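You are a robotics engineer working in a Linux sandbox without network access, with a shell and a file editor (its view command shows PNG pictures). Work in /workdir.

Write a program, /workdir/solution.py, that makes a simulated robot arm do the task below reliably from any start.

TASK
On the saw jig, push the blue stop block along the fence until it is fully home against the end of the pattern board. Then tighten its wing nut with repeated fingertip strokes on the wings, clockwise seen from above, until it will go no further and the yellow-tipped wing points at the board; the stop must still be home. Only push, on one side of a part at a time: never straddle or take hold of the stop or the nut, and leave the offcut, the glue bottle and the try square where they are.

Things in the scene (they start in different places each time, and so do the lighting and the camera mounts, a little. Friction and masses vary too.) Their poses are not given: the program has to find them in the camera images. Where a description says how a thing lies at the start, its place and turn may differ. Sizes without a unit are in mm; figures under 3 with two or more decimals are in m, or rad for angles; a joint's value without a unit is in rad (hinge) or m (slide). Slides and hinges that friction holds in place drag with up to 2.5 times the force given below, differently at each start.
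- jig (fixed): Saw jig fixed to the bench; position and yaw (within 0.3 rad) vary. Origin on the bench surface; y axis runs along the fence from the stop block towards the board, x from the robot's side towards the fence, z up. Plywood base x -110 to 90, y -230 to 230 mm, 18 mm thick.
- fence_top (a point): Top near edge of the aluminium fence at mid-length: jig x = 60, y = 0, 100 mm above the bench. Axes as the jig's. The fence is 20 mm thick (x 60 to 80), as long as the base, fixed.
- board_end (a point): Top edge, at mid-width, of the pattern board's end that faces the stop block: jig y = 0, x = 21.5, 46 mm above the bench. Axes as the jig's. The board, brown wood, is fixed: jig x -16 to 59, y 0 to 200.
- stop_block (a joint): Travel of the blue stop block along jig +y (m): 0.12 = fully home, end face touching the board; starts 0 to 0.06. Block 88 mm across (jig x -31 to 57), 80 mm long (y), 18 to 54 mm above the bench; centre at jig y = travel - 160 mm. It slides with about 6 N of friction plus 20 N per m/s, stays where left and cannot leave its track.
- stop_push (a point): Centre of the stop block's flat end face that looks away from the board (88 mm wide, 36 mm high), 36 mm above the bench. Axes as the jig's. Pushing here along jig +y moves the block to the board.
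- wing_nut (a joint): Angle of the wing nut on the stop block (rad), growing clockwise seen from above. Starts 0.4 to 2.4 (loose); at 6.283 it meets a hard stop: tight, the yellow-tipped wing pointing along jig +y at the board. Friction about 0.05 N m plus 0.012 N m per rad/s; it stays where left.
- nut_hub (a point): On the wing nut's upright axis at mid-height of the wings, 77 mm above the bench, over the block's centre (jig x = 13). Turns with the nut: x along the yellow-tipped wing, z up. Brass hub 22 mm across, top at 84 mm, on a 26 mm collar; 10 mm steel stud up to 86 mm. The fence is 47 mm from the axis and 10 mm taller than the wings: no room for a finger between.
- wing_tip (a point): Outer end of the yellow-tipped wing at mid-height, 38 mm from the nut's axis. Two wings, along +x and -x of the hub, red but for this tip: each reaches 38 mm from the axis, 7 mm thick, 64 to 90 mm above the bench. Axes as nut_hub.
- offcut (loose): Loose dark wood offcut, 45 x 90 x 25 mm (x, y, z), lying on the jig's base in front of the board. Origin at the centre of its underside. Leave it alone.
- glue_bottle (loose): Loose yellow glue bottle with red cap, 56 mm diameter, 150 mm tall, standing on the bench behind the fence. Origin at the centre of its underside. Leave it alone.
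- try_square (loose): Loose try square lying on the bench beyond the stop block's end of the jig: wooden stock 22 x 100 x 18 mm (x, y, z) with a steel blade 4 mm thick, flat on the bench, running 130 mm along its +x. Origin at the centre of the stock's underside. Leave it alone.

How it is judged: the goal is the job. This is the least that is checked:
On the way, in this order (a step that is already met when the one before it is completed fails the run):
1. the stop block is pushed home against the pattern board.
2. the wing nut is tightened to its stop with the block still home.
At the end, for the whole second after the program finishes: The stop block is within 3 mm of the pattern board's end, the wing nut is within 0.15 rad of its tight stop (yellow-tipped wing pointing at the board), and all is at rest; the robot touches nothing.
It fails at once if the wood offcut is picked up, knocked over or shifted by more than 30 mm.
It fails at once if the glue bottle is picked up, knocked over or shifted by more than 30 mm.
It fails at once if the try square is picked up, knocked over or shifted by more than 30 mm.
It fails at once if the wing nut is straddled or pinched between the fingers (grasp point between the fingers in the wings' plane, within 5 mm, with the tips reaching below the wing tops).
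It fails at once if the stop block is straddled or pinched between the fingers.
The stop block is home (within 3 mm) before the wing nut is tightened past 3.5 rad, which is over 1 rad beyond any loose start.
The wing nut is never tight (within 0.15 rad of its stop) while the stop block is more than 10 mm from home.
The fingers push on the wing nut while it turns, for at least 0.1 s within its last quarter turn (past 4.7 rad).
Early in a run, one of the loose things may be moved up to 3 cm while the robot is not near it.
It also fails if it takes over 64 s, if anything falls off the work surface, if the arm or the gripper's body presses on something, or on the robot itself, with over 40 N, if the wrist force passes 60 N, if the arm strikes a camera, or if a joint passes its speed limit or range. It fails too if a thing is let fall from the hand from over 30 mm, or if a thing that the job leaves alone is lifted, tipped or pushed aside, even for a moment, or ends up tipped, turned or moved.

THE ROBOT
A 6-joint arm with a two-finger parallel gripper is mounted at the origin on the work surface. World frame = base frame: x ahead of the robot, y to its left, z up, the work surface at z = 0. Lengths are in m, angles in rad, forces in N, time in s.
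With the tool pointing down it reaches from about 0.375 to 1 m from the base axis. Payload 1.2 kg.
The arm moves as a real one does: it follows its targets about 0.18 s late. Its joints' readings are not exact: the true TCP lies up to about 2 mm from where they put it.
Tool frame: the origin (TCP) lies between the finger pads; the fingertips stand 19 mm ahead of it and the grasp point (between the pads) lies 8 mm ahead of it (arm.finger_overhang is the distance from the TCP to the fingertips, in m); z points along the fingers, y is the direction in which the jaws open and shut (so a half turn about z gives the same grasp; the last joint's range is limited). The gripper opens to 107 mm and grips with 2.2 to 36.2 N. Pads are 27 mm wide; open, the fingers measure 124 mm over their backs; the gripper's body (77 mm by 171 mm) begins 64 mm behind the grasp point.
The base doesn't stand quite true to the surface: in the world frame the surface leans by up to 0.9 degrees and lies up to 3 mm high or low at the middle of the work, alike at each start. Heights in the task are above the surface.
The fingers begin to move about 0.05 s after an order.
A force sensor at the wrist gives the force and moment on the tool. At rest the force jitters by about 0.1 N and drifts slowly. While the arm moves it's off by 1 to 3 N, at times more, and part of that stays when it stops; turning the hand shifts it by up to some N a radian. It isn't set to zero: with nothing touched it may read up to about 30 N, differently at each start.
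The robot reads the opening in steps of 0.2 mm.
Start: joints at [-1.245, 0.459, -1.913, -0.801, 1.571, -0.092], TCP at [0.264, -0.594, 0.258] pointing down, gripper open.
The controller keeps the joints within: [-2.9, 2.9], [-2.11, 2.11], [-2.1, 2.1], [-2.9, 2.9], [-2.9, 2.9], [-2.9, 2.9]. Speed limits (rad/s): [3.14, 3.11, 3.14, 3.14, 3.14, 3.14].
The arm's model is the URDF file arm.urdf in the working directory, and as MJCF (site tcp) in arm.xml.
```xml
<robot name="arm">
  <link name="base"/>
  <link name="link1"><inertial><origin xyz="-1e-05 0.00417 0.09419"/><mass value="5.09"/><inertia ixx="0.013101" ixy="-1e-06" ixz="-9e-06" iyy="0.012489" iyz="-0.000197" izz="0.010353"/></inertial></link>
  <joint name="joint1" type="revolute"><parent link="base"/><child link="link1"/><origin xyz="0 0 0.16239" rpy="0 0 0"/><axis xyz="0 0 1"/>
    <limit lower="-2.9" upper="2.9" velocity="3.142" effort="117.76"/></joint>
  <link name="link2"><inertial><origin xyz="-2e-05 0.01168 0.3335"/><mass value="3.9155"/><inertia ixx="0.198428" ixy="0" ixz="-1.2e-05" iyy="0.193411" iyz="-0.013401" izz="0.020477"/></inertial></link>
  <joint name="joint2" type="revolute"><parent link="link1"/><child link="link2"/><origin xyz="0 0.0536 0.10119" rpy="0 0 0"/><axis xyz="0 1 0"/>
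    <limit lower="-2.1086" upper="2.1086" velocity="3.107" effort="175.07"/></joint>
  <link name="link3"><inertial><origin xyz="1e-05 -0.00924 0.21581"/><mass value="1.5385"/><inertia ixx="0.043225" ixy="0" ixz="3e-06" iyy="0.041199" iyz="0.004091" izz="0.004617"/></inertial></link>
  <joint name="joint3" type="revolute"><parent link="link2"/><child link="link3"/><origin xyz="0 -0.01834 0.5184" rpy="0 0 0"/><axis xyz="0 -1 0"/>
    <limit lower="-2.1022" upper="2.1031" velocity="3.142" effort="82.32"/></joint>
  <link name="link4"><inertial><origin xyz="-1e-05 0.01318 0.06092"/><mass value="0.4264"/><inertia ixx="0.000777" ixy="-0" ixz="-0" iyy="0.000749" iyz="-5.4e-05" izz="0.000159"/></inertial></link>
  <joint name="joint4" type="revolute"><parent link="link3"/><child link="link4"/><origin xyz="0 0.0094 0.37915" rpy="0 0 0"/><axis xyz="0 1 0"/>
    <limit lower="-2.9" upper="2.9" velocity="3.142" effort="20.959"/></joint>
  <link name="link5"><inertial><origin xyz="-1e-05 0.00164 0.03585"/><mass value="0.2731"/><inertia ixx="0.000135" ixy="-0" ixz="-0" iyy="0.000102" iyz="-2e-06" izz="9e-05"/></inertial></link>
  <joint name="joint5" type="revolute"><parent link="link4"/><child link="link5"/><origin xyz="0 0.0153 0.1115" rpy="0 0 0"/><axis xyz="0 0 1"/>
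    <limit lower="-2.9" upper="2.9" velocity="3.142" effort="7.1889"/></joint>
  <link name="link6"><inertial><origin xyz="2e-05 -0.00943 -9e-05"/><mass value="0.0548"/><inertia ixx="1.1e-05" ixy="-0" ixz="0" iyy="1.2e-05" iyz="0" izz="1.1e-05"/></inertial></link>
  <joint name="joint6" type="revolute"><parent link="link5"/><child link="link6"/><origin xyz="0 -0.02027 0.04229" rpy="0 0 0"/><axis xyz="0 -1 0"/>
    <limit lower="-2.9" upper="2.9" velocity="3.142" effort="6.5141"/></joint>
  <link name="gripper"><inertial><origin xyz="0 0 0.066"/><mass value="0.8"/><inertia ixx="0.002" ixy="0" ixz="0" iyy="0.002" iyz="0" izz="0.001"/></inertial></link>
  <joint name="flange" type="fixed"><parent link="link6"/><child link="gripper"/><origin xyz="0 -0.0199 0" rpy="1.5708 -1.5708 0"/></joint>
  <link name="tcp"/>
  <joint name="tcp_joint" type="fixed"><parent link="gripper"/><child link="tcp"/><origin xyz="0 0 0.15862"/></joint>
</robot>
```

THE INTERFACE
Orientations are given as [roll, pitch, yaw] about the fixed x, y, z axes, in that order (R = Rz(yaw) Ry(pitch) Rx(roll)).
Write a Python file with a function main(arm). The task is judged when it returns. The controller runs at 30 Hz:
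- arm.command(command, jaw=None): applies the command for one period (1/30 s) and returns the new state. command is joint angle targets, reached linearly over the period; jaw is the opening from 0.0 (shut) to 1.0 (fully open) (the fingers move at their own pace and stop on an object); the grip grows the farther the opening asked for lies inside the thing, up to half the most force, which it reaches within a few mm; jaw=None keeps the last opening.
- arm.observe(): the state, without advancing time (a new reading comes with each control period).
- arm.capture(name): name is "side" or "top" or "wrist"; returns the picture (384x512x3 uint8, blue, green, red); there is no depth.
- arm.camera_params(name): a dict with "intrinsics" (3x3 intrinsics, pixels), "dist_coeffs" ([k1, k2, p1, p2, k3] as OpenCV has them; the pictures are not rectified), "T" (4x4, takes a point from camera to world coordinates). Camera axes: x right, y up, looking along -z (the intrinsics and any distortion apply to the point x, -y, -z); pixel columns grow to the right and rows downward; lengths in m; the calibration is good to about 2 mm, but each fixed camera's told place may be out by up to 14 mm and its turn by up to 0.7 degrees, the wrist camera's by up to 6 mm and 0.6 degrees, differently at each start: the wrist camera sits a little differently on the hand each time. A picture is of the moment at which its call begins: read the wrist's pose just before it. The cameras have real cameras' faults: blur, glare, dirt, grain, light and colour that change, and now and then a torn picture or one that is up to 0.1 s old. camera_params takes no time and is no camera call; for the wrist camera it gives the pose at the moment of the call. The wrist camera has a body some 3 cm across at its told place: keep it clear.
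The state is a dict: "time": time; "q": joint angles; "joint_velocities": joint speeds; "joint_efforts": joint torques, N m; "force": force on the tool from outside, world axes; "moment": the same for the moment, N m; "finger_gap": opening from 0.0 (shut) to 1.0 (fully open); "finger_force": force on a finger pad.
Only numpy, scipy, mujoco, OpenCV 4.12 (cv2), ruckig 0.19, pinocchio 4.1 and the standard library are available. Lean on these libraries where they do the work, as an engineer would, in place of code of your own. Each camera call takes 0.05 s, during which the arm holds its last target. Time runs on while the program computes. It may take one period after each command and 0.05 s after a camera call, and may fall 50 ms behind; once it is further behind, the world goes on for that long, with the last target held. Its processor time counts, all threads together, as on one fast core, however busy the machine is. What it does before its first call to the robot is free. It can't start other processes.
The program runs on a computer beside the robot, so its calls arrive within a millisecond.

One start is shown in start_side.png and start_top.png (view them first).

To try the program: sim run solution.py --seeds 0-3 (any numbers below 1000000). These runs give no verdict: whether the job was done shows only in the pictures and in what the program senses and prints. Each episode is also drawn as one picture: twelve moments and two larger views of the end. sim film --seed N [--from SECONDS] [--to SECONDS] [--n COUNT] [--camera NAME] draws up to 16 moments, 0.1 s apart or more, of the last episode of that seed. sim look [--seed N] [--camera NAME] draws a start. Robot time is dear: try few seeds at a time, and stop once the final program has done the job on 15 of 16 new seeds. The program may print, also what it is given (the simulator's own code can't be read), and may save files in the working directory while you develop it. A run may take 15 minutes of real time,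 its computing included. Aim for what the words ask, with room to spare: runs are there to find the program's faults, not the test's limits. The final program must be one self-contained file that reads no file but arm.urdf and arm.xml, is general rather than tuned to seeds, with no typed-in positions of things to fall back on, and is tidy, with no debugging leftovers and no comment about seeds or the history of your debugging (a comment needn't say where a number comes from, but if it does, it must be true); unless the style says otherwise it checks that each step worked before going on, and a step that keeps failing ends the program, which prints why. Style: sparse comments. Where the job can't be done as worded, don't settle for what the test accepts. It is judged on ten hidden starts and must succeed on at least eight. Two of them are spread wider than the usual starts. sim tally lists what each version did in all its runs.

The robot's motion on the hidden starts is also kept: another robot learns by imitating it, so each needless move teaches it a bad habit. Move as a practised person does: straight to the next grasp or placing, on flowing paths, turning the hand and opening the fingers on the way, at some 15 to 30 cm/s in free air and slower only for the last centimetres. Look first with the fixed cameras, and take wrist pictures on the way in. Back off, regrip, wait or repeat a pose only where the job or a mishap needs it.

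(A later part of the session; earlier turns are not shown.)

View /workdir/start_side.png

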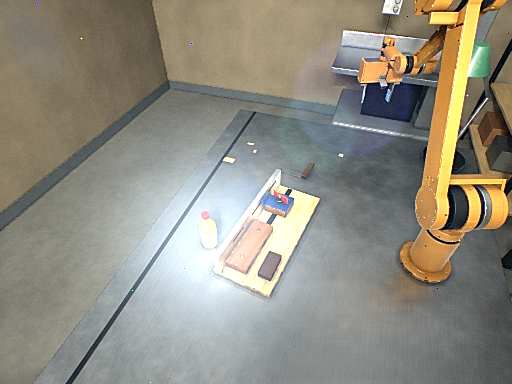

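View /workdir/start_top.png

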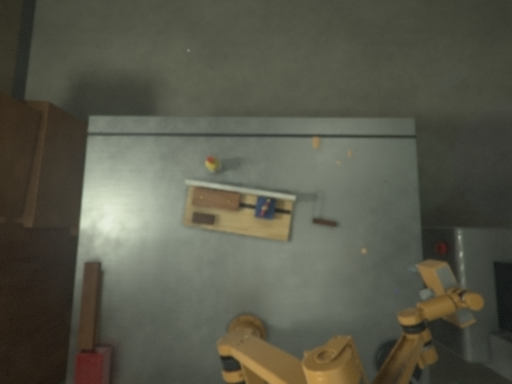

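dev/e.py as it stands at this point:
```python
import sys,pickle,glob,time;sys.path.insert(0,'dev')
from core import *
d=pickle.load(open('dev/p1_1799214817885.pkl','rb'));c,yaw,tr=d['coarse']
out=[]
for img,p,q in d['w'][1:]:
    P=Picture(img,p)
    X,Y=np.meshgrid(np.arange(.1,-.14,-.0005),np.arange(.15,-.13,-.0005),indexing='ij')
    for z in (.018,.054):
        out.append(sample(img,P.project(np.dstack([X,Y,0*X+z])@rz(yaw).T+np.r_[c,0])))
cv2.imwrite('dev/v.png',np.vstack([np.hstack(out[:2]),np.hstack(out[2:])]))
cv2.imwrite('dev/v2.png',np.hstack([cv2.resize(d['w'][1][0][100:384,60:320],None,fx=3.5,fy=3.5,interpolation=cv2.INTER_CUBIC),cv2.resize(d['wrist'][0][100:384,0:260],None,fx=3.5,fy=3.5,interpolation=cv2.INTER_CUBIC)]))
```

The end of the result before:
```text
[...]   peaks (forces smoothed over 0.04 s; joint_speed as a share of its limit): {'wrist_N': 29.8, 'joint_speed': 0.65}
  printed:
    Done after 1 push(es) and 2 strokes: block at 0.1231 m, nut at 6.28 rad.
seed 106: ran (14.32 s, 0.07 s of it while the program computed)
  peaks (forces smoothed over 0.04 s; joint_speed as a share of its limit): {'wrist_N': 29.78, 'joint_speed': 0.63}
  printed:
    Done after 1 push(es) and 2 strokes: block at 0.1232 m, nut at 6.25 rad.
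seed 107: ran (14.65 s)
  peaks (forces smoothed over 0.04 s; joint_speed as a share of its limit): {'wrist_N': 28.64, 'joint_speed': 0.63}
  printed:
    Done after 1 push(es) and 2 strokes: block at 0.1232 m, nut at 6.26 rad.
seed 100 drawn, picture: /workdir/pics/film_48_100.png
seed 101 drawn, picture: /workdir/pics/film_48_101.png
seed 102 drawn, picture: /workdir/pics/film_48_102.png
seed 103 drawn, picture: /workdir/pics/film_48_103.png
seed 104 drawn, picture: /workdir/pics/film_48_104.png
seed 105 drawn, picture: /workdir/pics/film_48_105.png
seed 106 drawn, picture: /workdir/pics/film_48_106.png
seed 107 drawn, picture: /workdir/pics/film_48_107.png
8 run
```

```bash
cd /workdir; sim run solution.py --seeds 108-115; python3 - <<'E'
import cv2,glob,numpy as np
fs=[sorted(glob.glob('pics/film_*_%d.png'%s))[-1] for s in range(100,116)]
T=[];S=[]
for s,f in enumerate(fs):
    im=cv2.imread(f);w=cv2.resize(im[675:,:600],(480,360));cv2.putText(w,str(100+s),(400,30),0,.9,(0,0,255),2);T.append(w)
    S.append(np.hstack([cv2.resize(x[70:190,100:230],None,fx=1.9,fy=1.9) for x in(im[:225,:300],im[450:675,900:])]))
g=lambda L:np.vstack([np.hstack(L[i:i+4]) for i in range(0,16,4)])
cv2.imwrite('dev/v.png',g(T));cv2.imwrite('dev/v2.png',g(S))
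E
sim film --seed 102 --from 3 --to 14 --n 16 --camera wrist
```

View /workdir/dev/v.png

View /workdir/dev/v2.png

```text
seed 108: ran (14.65 s)
  peaks (forces smoothed over 0.04 s; joint_speed as a share of its limit): {'wrist_N': 31.82, 'joint_speed': 0.62}
  printed:
    Done after 1 push(es) and 2 strokes: block at 0.1222 m, nut at 6.26 rad.
seed 109: ran (15.51 s, 0.16 s of it while the program computed)
  peaks (forces smoothed over 0.04 s; joint_speed as a share of its limit): {'wrist_N': 30.03, 'joint_speed': 0.63}
  printed:
    Done after 1 push(es) and 2 strokes: block at 0.1220 m, nut at 6.25 rad.
seed 110: ran (14.29 s, 0.07 s of it while the program computed)
  peaks (forces smoothed over 0.04 s; joint_speed as a share of its limit): {'wrist_N': 27.04, 'joint_speed': 0.66}
  printed:
    Done after 1 push(es) and 2 strokes: block at 0.1226 m, nut at 6.26 rad.
seed 111: ran (14.44 s, 0.06 s of it while the program computed)
  peaks (forces smoothed over 0.04 s; joint_speed as a share of its limit): {'wrist_N': 28.68, 'joint_speed': 0.66}
  printed:
    Done after 1 push(es) and 2 strokes: block at 0.1230 m, nut at 6.23 rad.
seed 112: ran (14.47 s, 0.05 s of it while the program computed)
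  peaks (forces smoothed over 0.04 s; joint_speed as a share of its limit): {'wrist_N': 31.03, 'joint_speed': 0.63}
  printed:
    Done after 1 push(es) and 2 strokes: block at 0.1218 m, nut at 6.25 rad.
seed 113: ran (13.89 s, 0.07 s of it while the program computed)
  peaks (forces smoothed over 0.04 s; joint_speed as a share of its limit): {'wrist_N': 28.91, 'joint_speed': 0.66}
  printed:
    Done after 1 push(es) and 2 strokes: block at 0.1218 m, nut at 6.25 rad.
seed 114: ran (14.11 s, 0.06 s of it while the program computed)
  peaks (forces smoothed over 0.04 s; joint_speed as a share of its limit): {'wrist_N': 29.5, 'joint_speed': 0.64}
  printed:
    Done after 1 push(es) and 2 strokes: block at 0.1222 m, nut at 6.23 rad.
seed 115: ran (14.88 s, 0.1 s of it while the program computed)
  peaks (forces smoothed over 0.04 s; joint_speed as a share of its limit): {'wrist_N': 30.87, 'joint_speed': 0.64}
  printed:
    Done after 1 push(es) and 2 strokes: block at 0.1231 m, nut at 6.23 rad.
seed 108 drawn, picture: /workdir/pics/film_56_108.png
seed 109 drawn, picture: /workdir/pics/film_56_109.png
seed 110 drawn, picture: /workdir/pics/film_56_110.png
seed 111 drawn, picture: /workdir/pics/film_56_111.png
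seed 112 drawn, picture: /workdir/pics/film_56_112.png
seed 113 drawn, picture: /workdir/pics/film_56_113.png
seed 114 drawn, picture: /workdir/pics/film_56_114.png
seed 115 drawn, picture: /workdir/pics/film_56_115.png
8 run
picture: /workdir/pics/part_0_102.png
```

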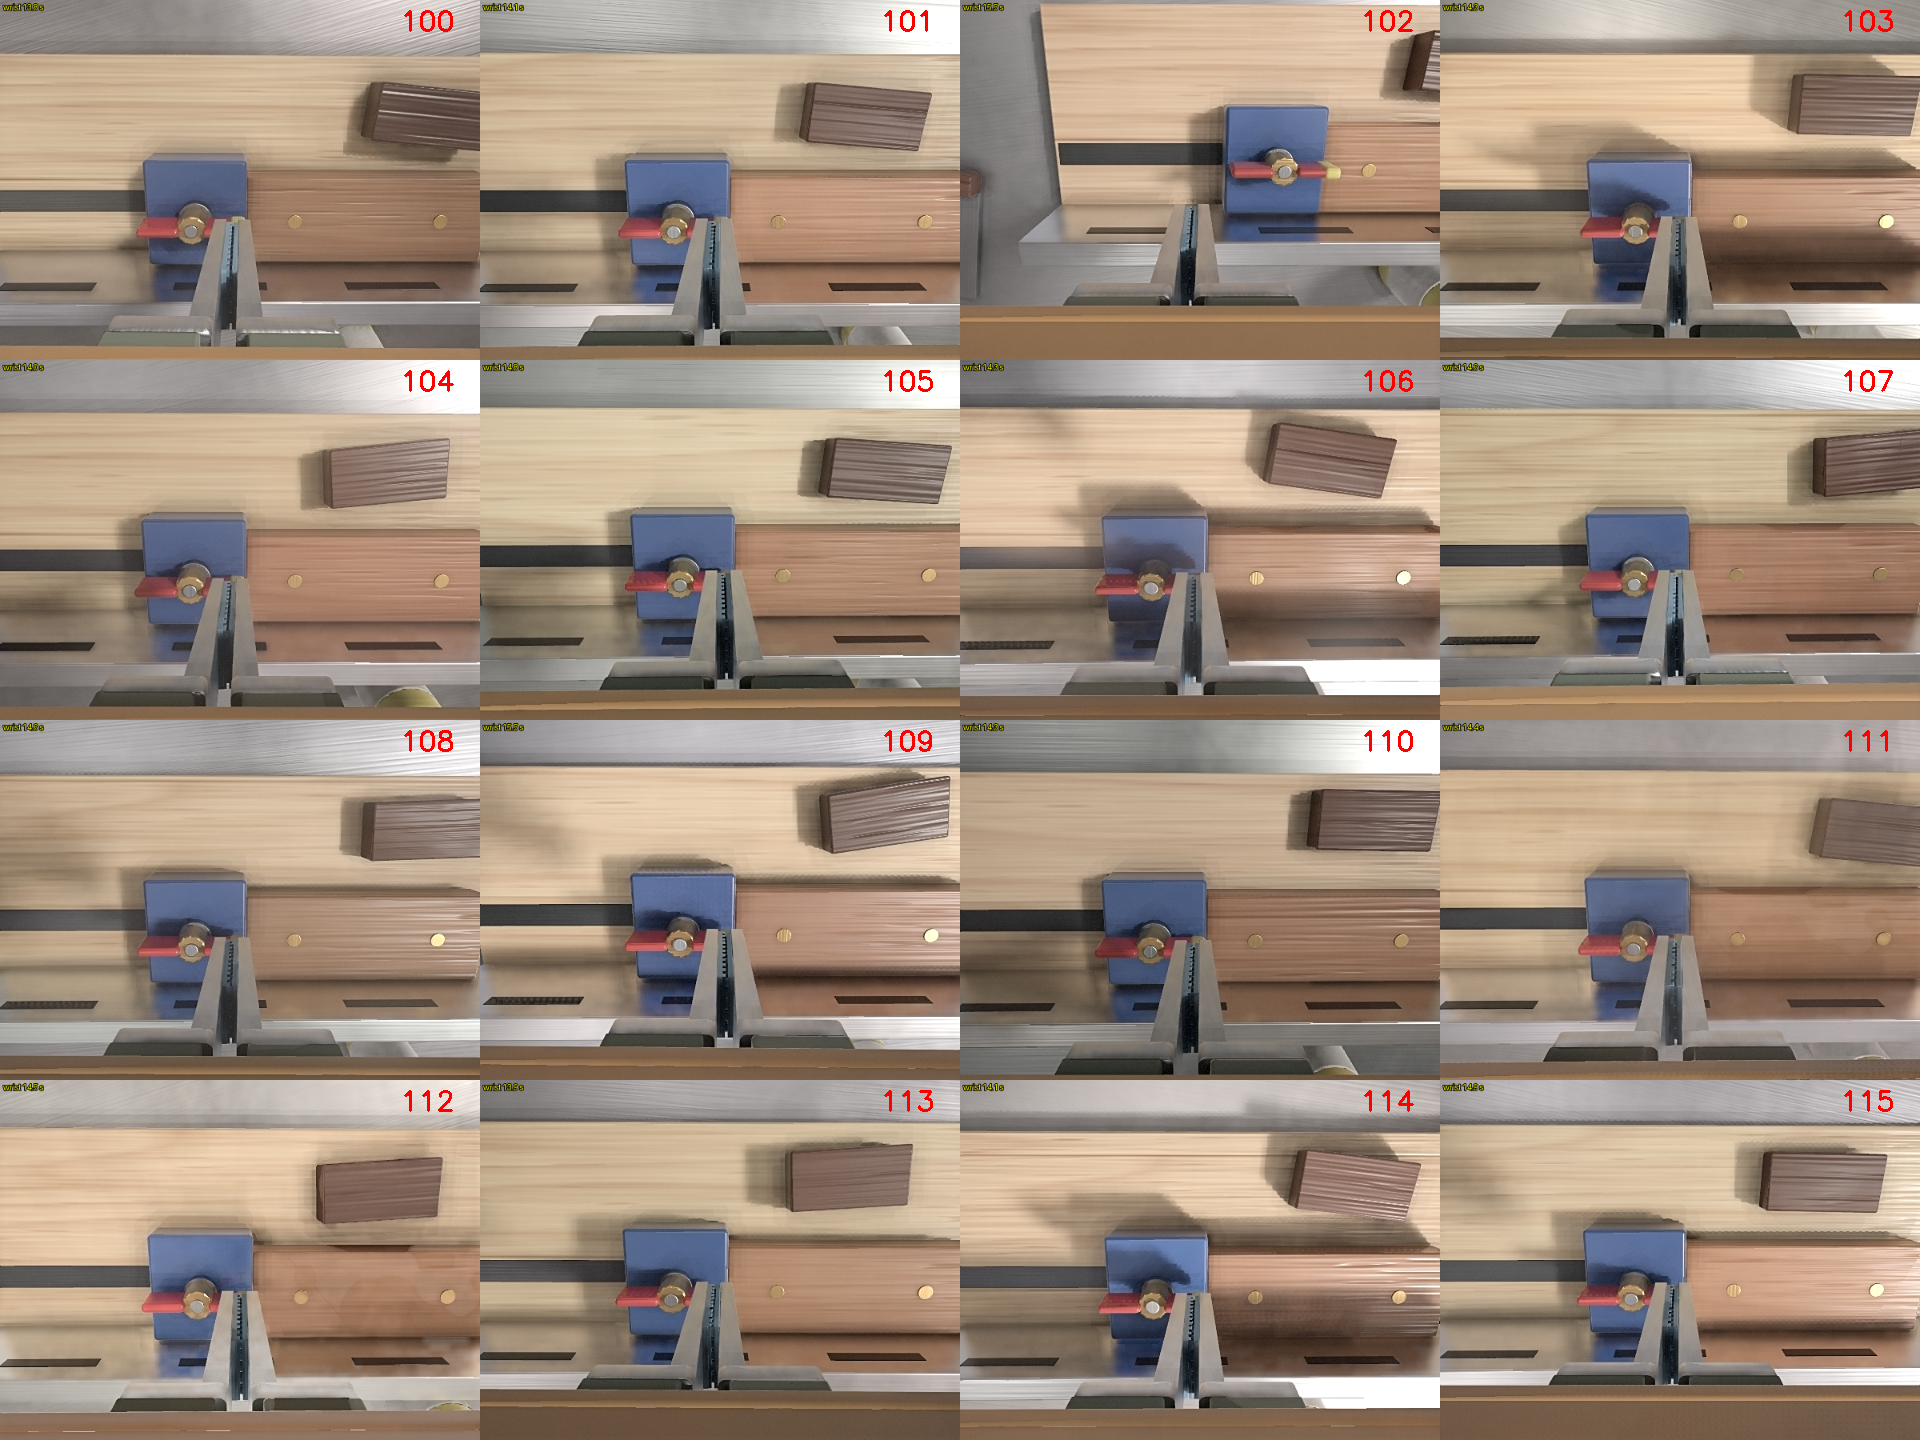

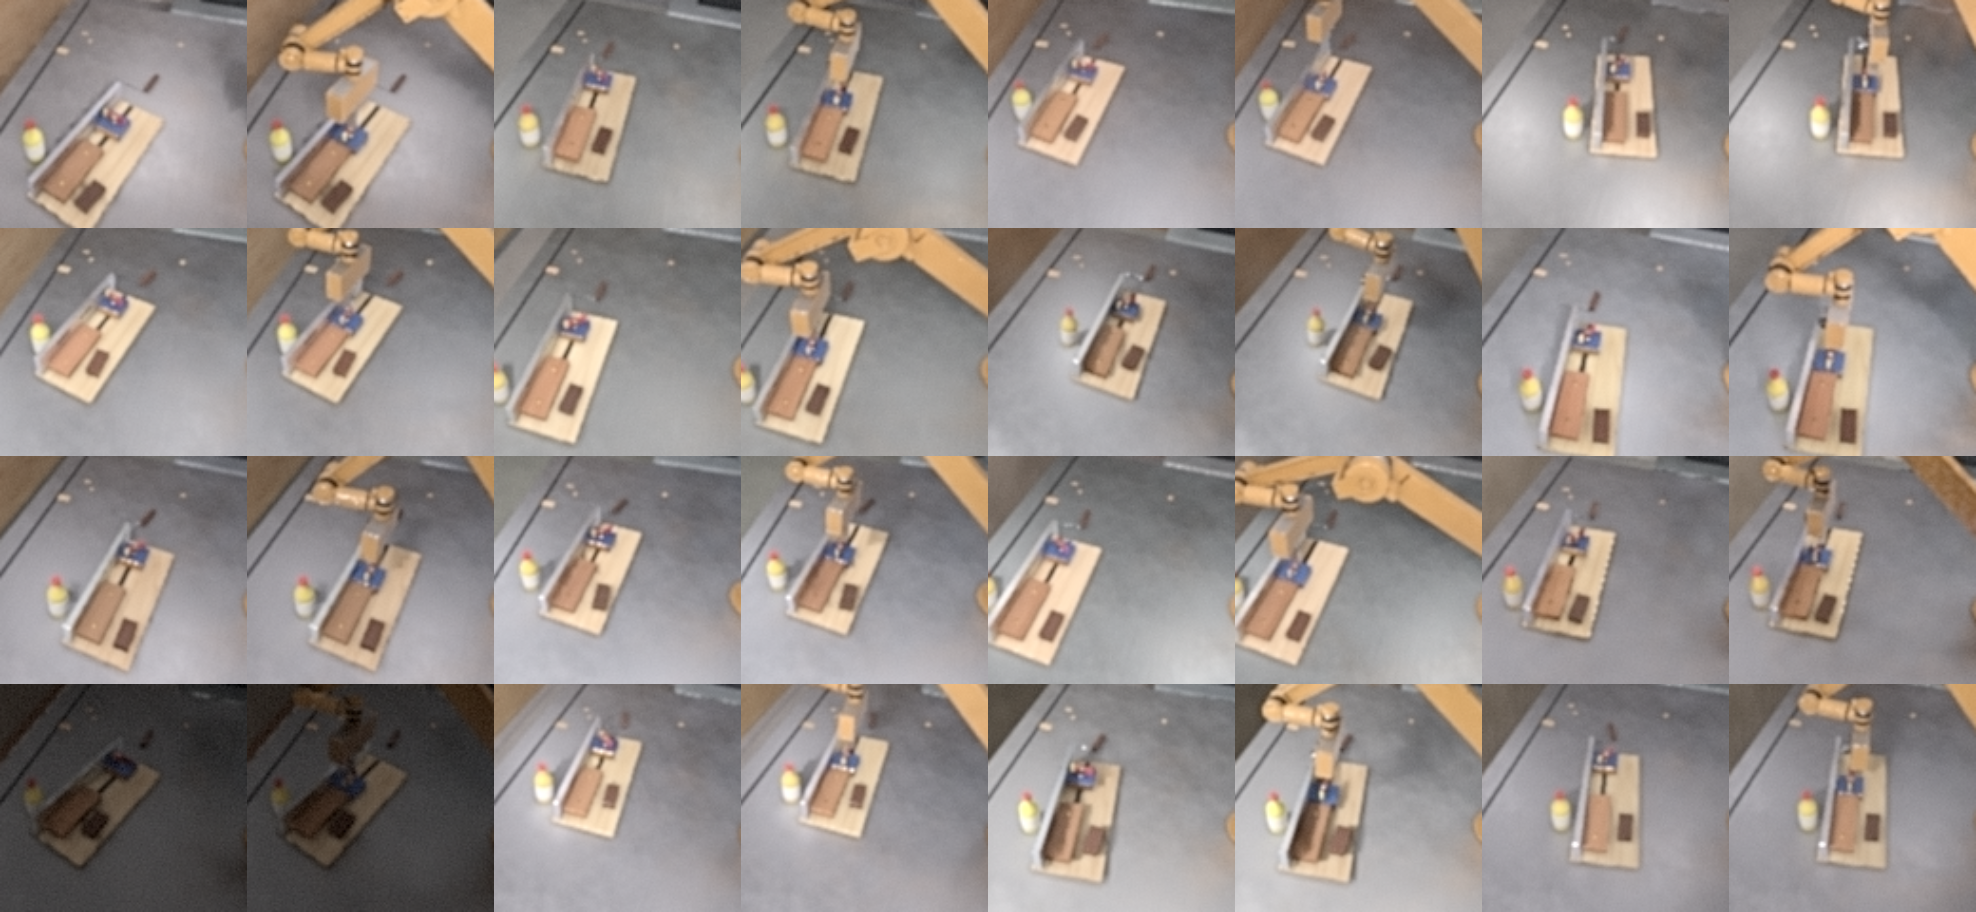

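```bash
cd /workdir; sim film --seed 109 --from 2.8 --to 14 --n 16 --camera wrist | awk '{print $2}' | xargs -I{} cp {} dev/v.png; sim tally | tail -12
```

View /workdir/dev/v.png

```text
version 1, dev/probe0.py: 2 runs, on seeds 0-1; peak wrist force 0 N, highest fall 0 mm, largest shift of a thing to be left alone 0 mm
version 2, dev/probe1.py: 4 runs, on seeds 0-3; peak wrist force 2 N, highest fall 0 mm, largest shift of a thing to be left alone 0 mm
version 3, dev/run.py: 2 runs, on seeds 0-1; peak wrist force 28 N, highest fall 0 mm, largest shift of a thing to be left alone 0 mm
version 4, dev/run.py: 4 runs, on seeds 2-5; peak wrist force 31 N, highest fall 0 mm, largest shift of a thing to be left alone 0 mm
version 5, dev/probe0.py: 20 runs, on seeds 0-19; peak wrist force 0 N, highest fall 0 mm, largest shift of a thing to be left alone 0 mm
version 6, dev/run.py: 4 runs, on seeds 3-6; peak wrist force 31 N, highest fall 0 mm, largest shift of a thing to be left alone 0 mm
version 7, dev/run.py: 4 runs, on seeds 7-10; peak wrist force 32 N, highest fall 0 mm, largest shift of a thing to be left alone 0 mm
version 8, solution.py as it stands: 16 runs, on seeds 100-115; peak wrist force 32 N, highest fall 0 mm, largest shift of a thing to be left alone 0 mm
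```

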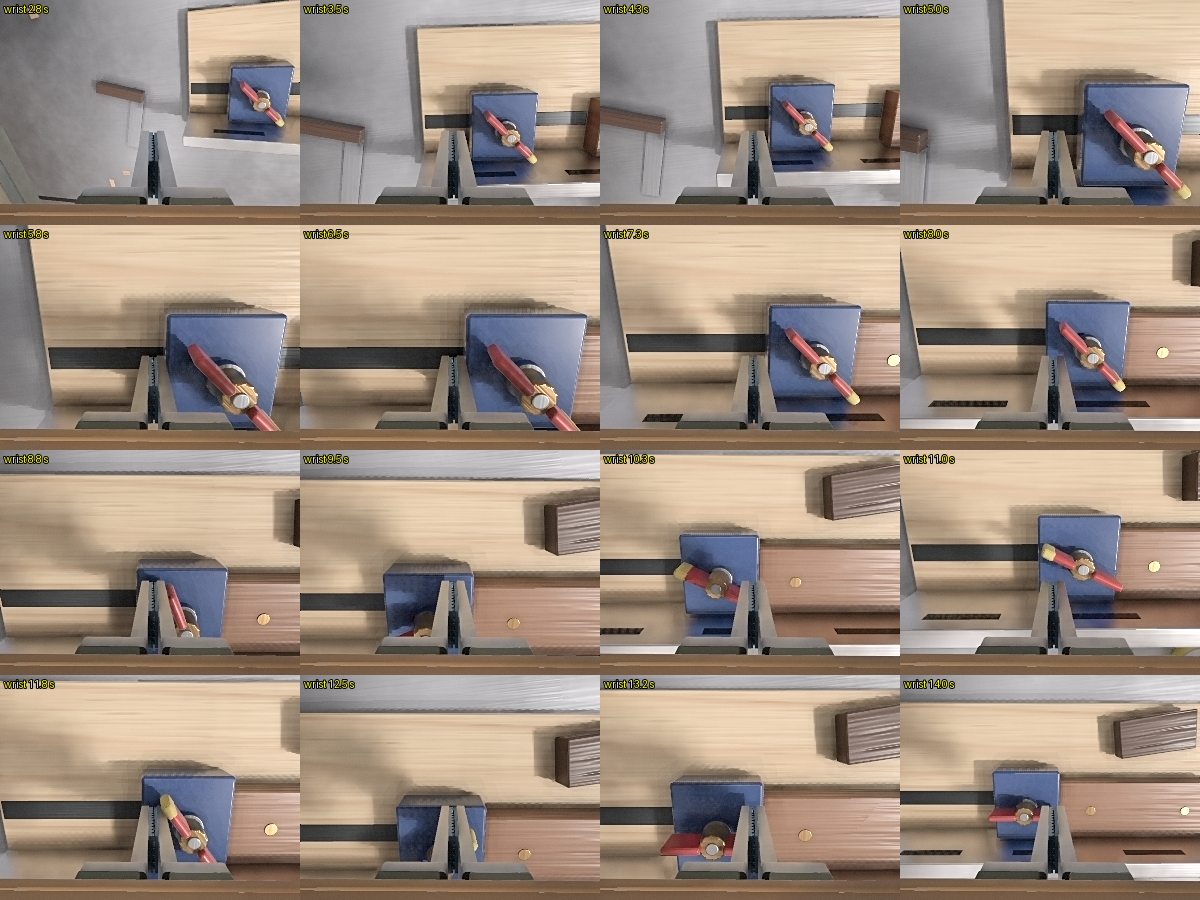

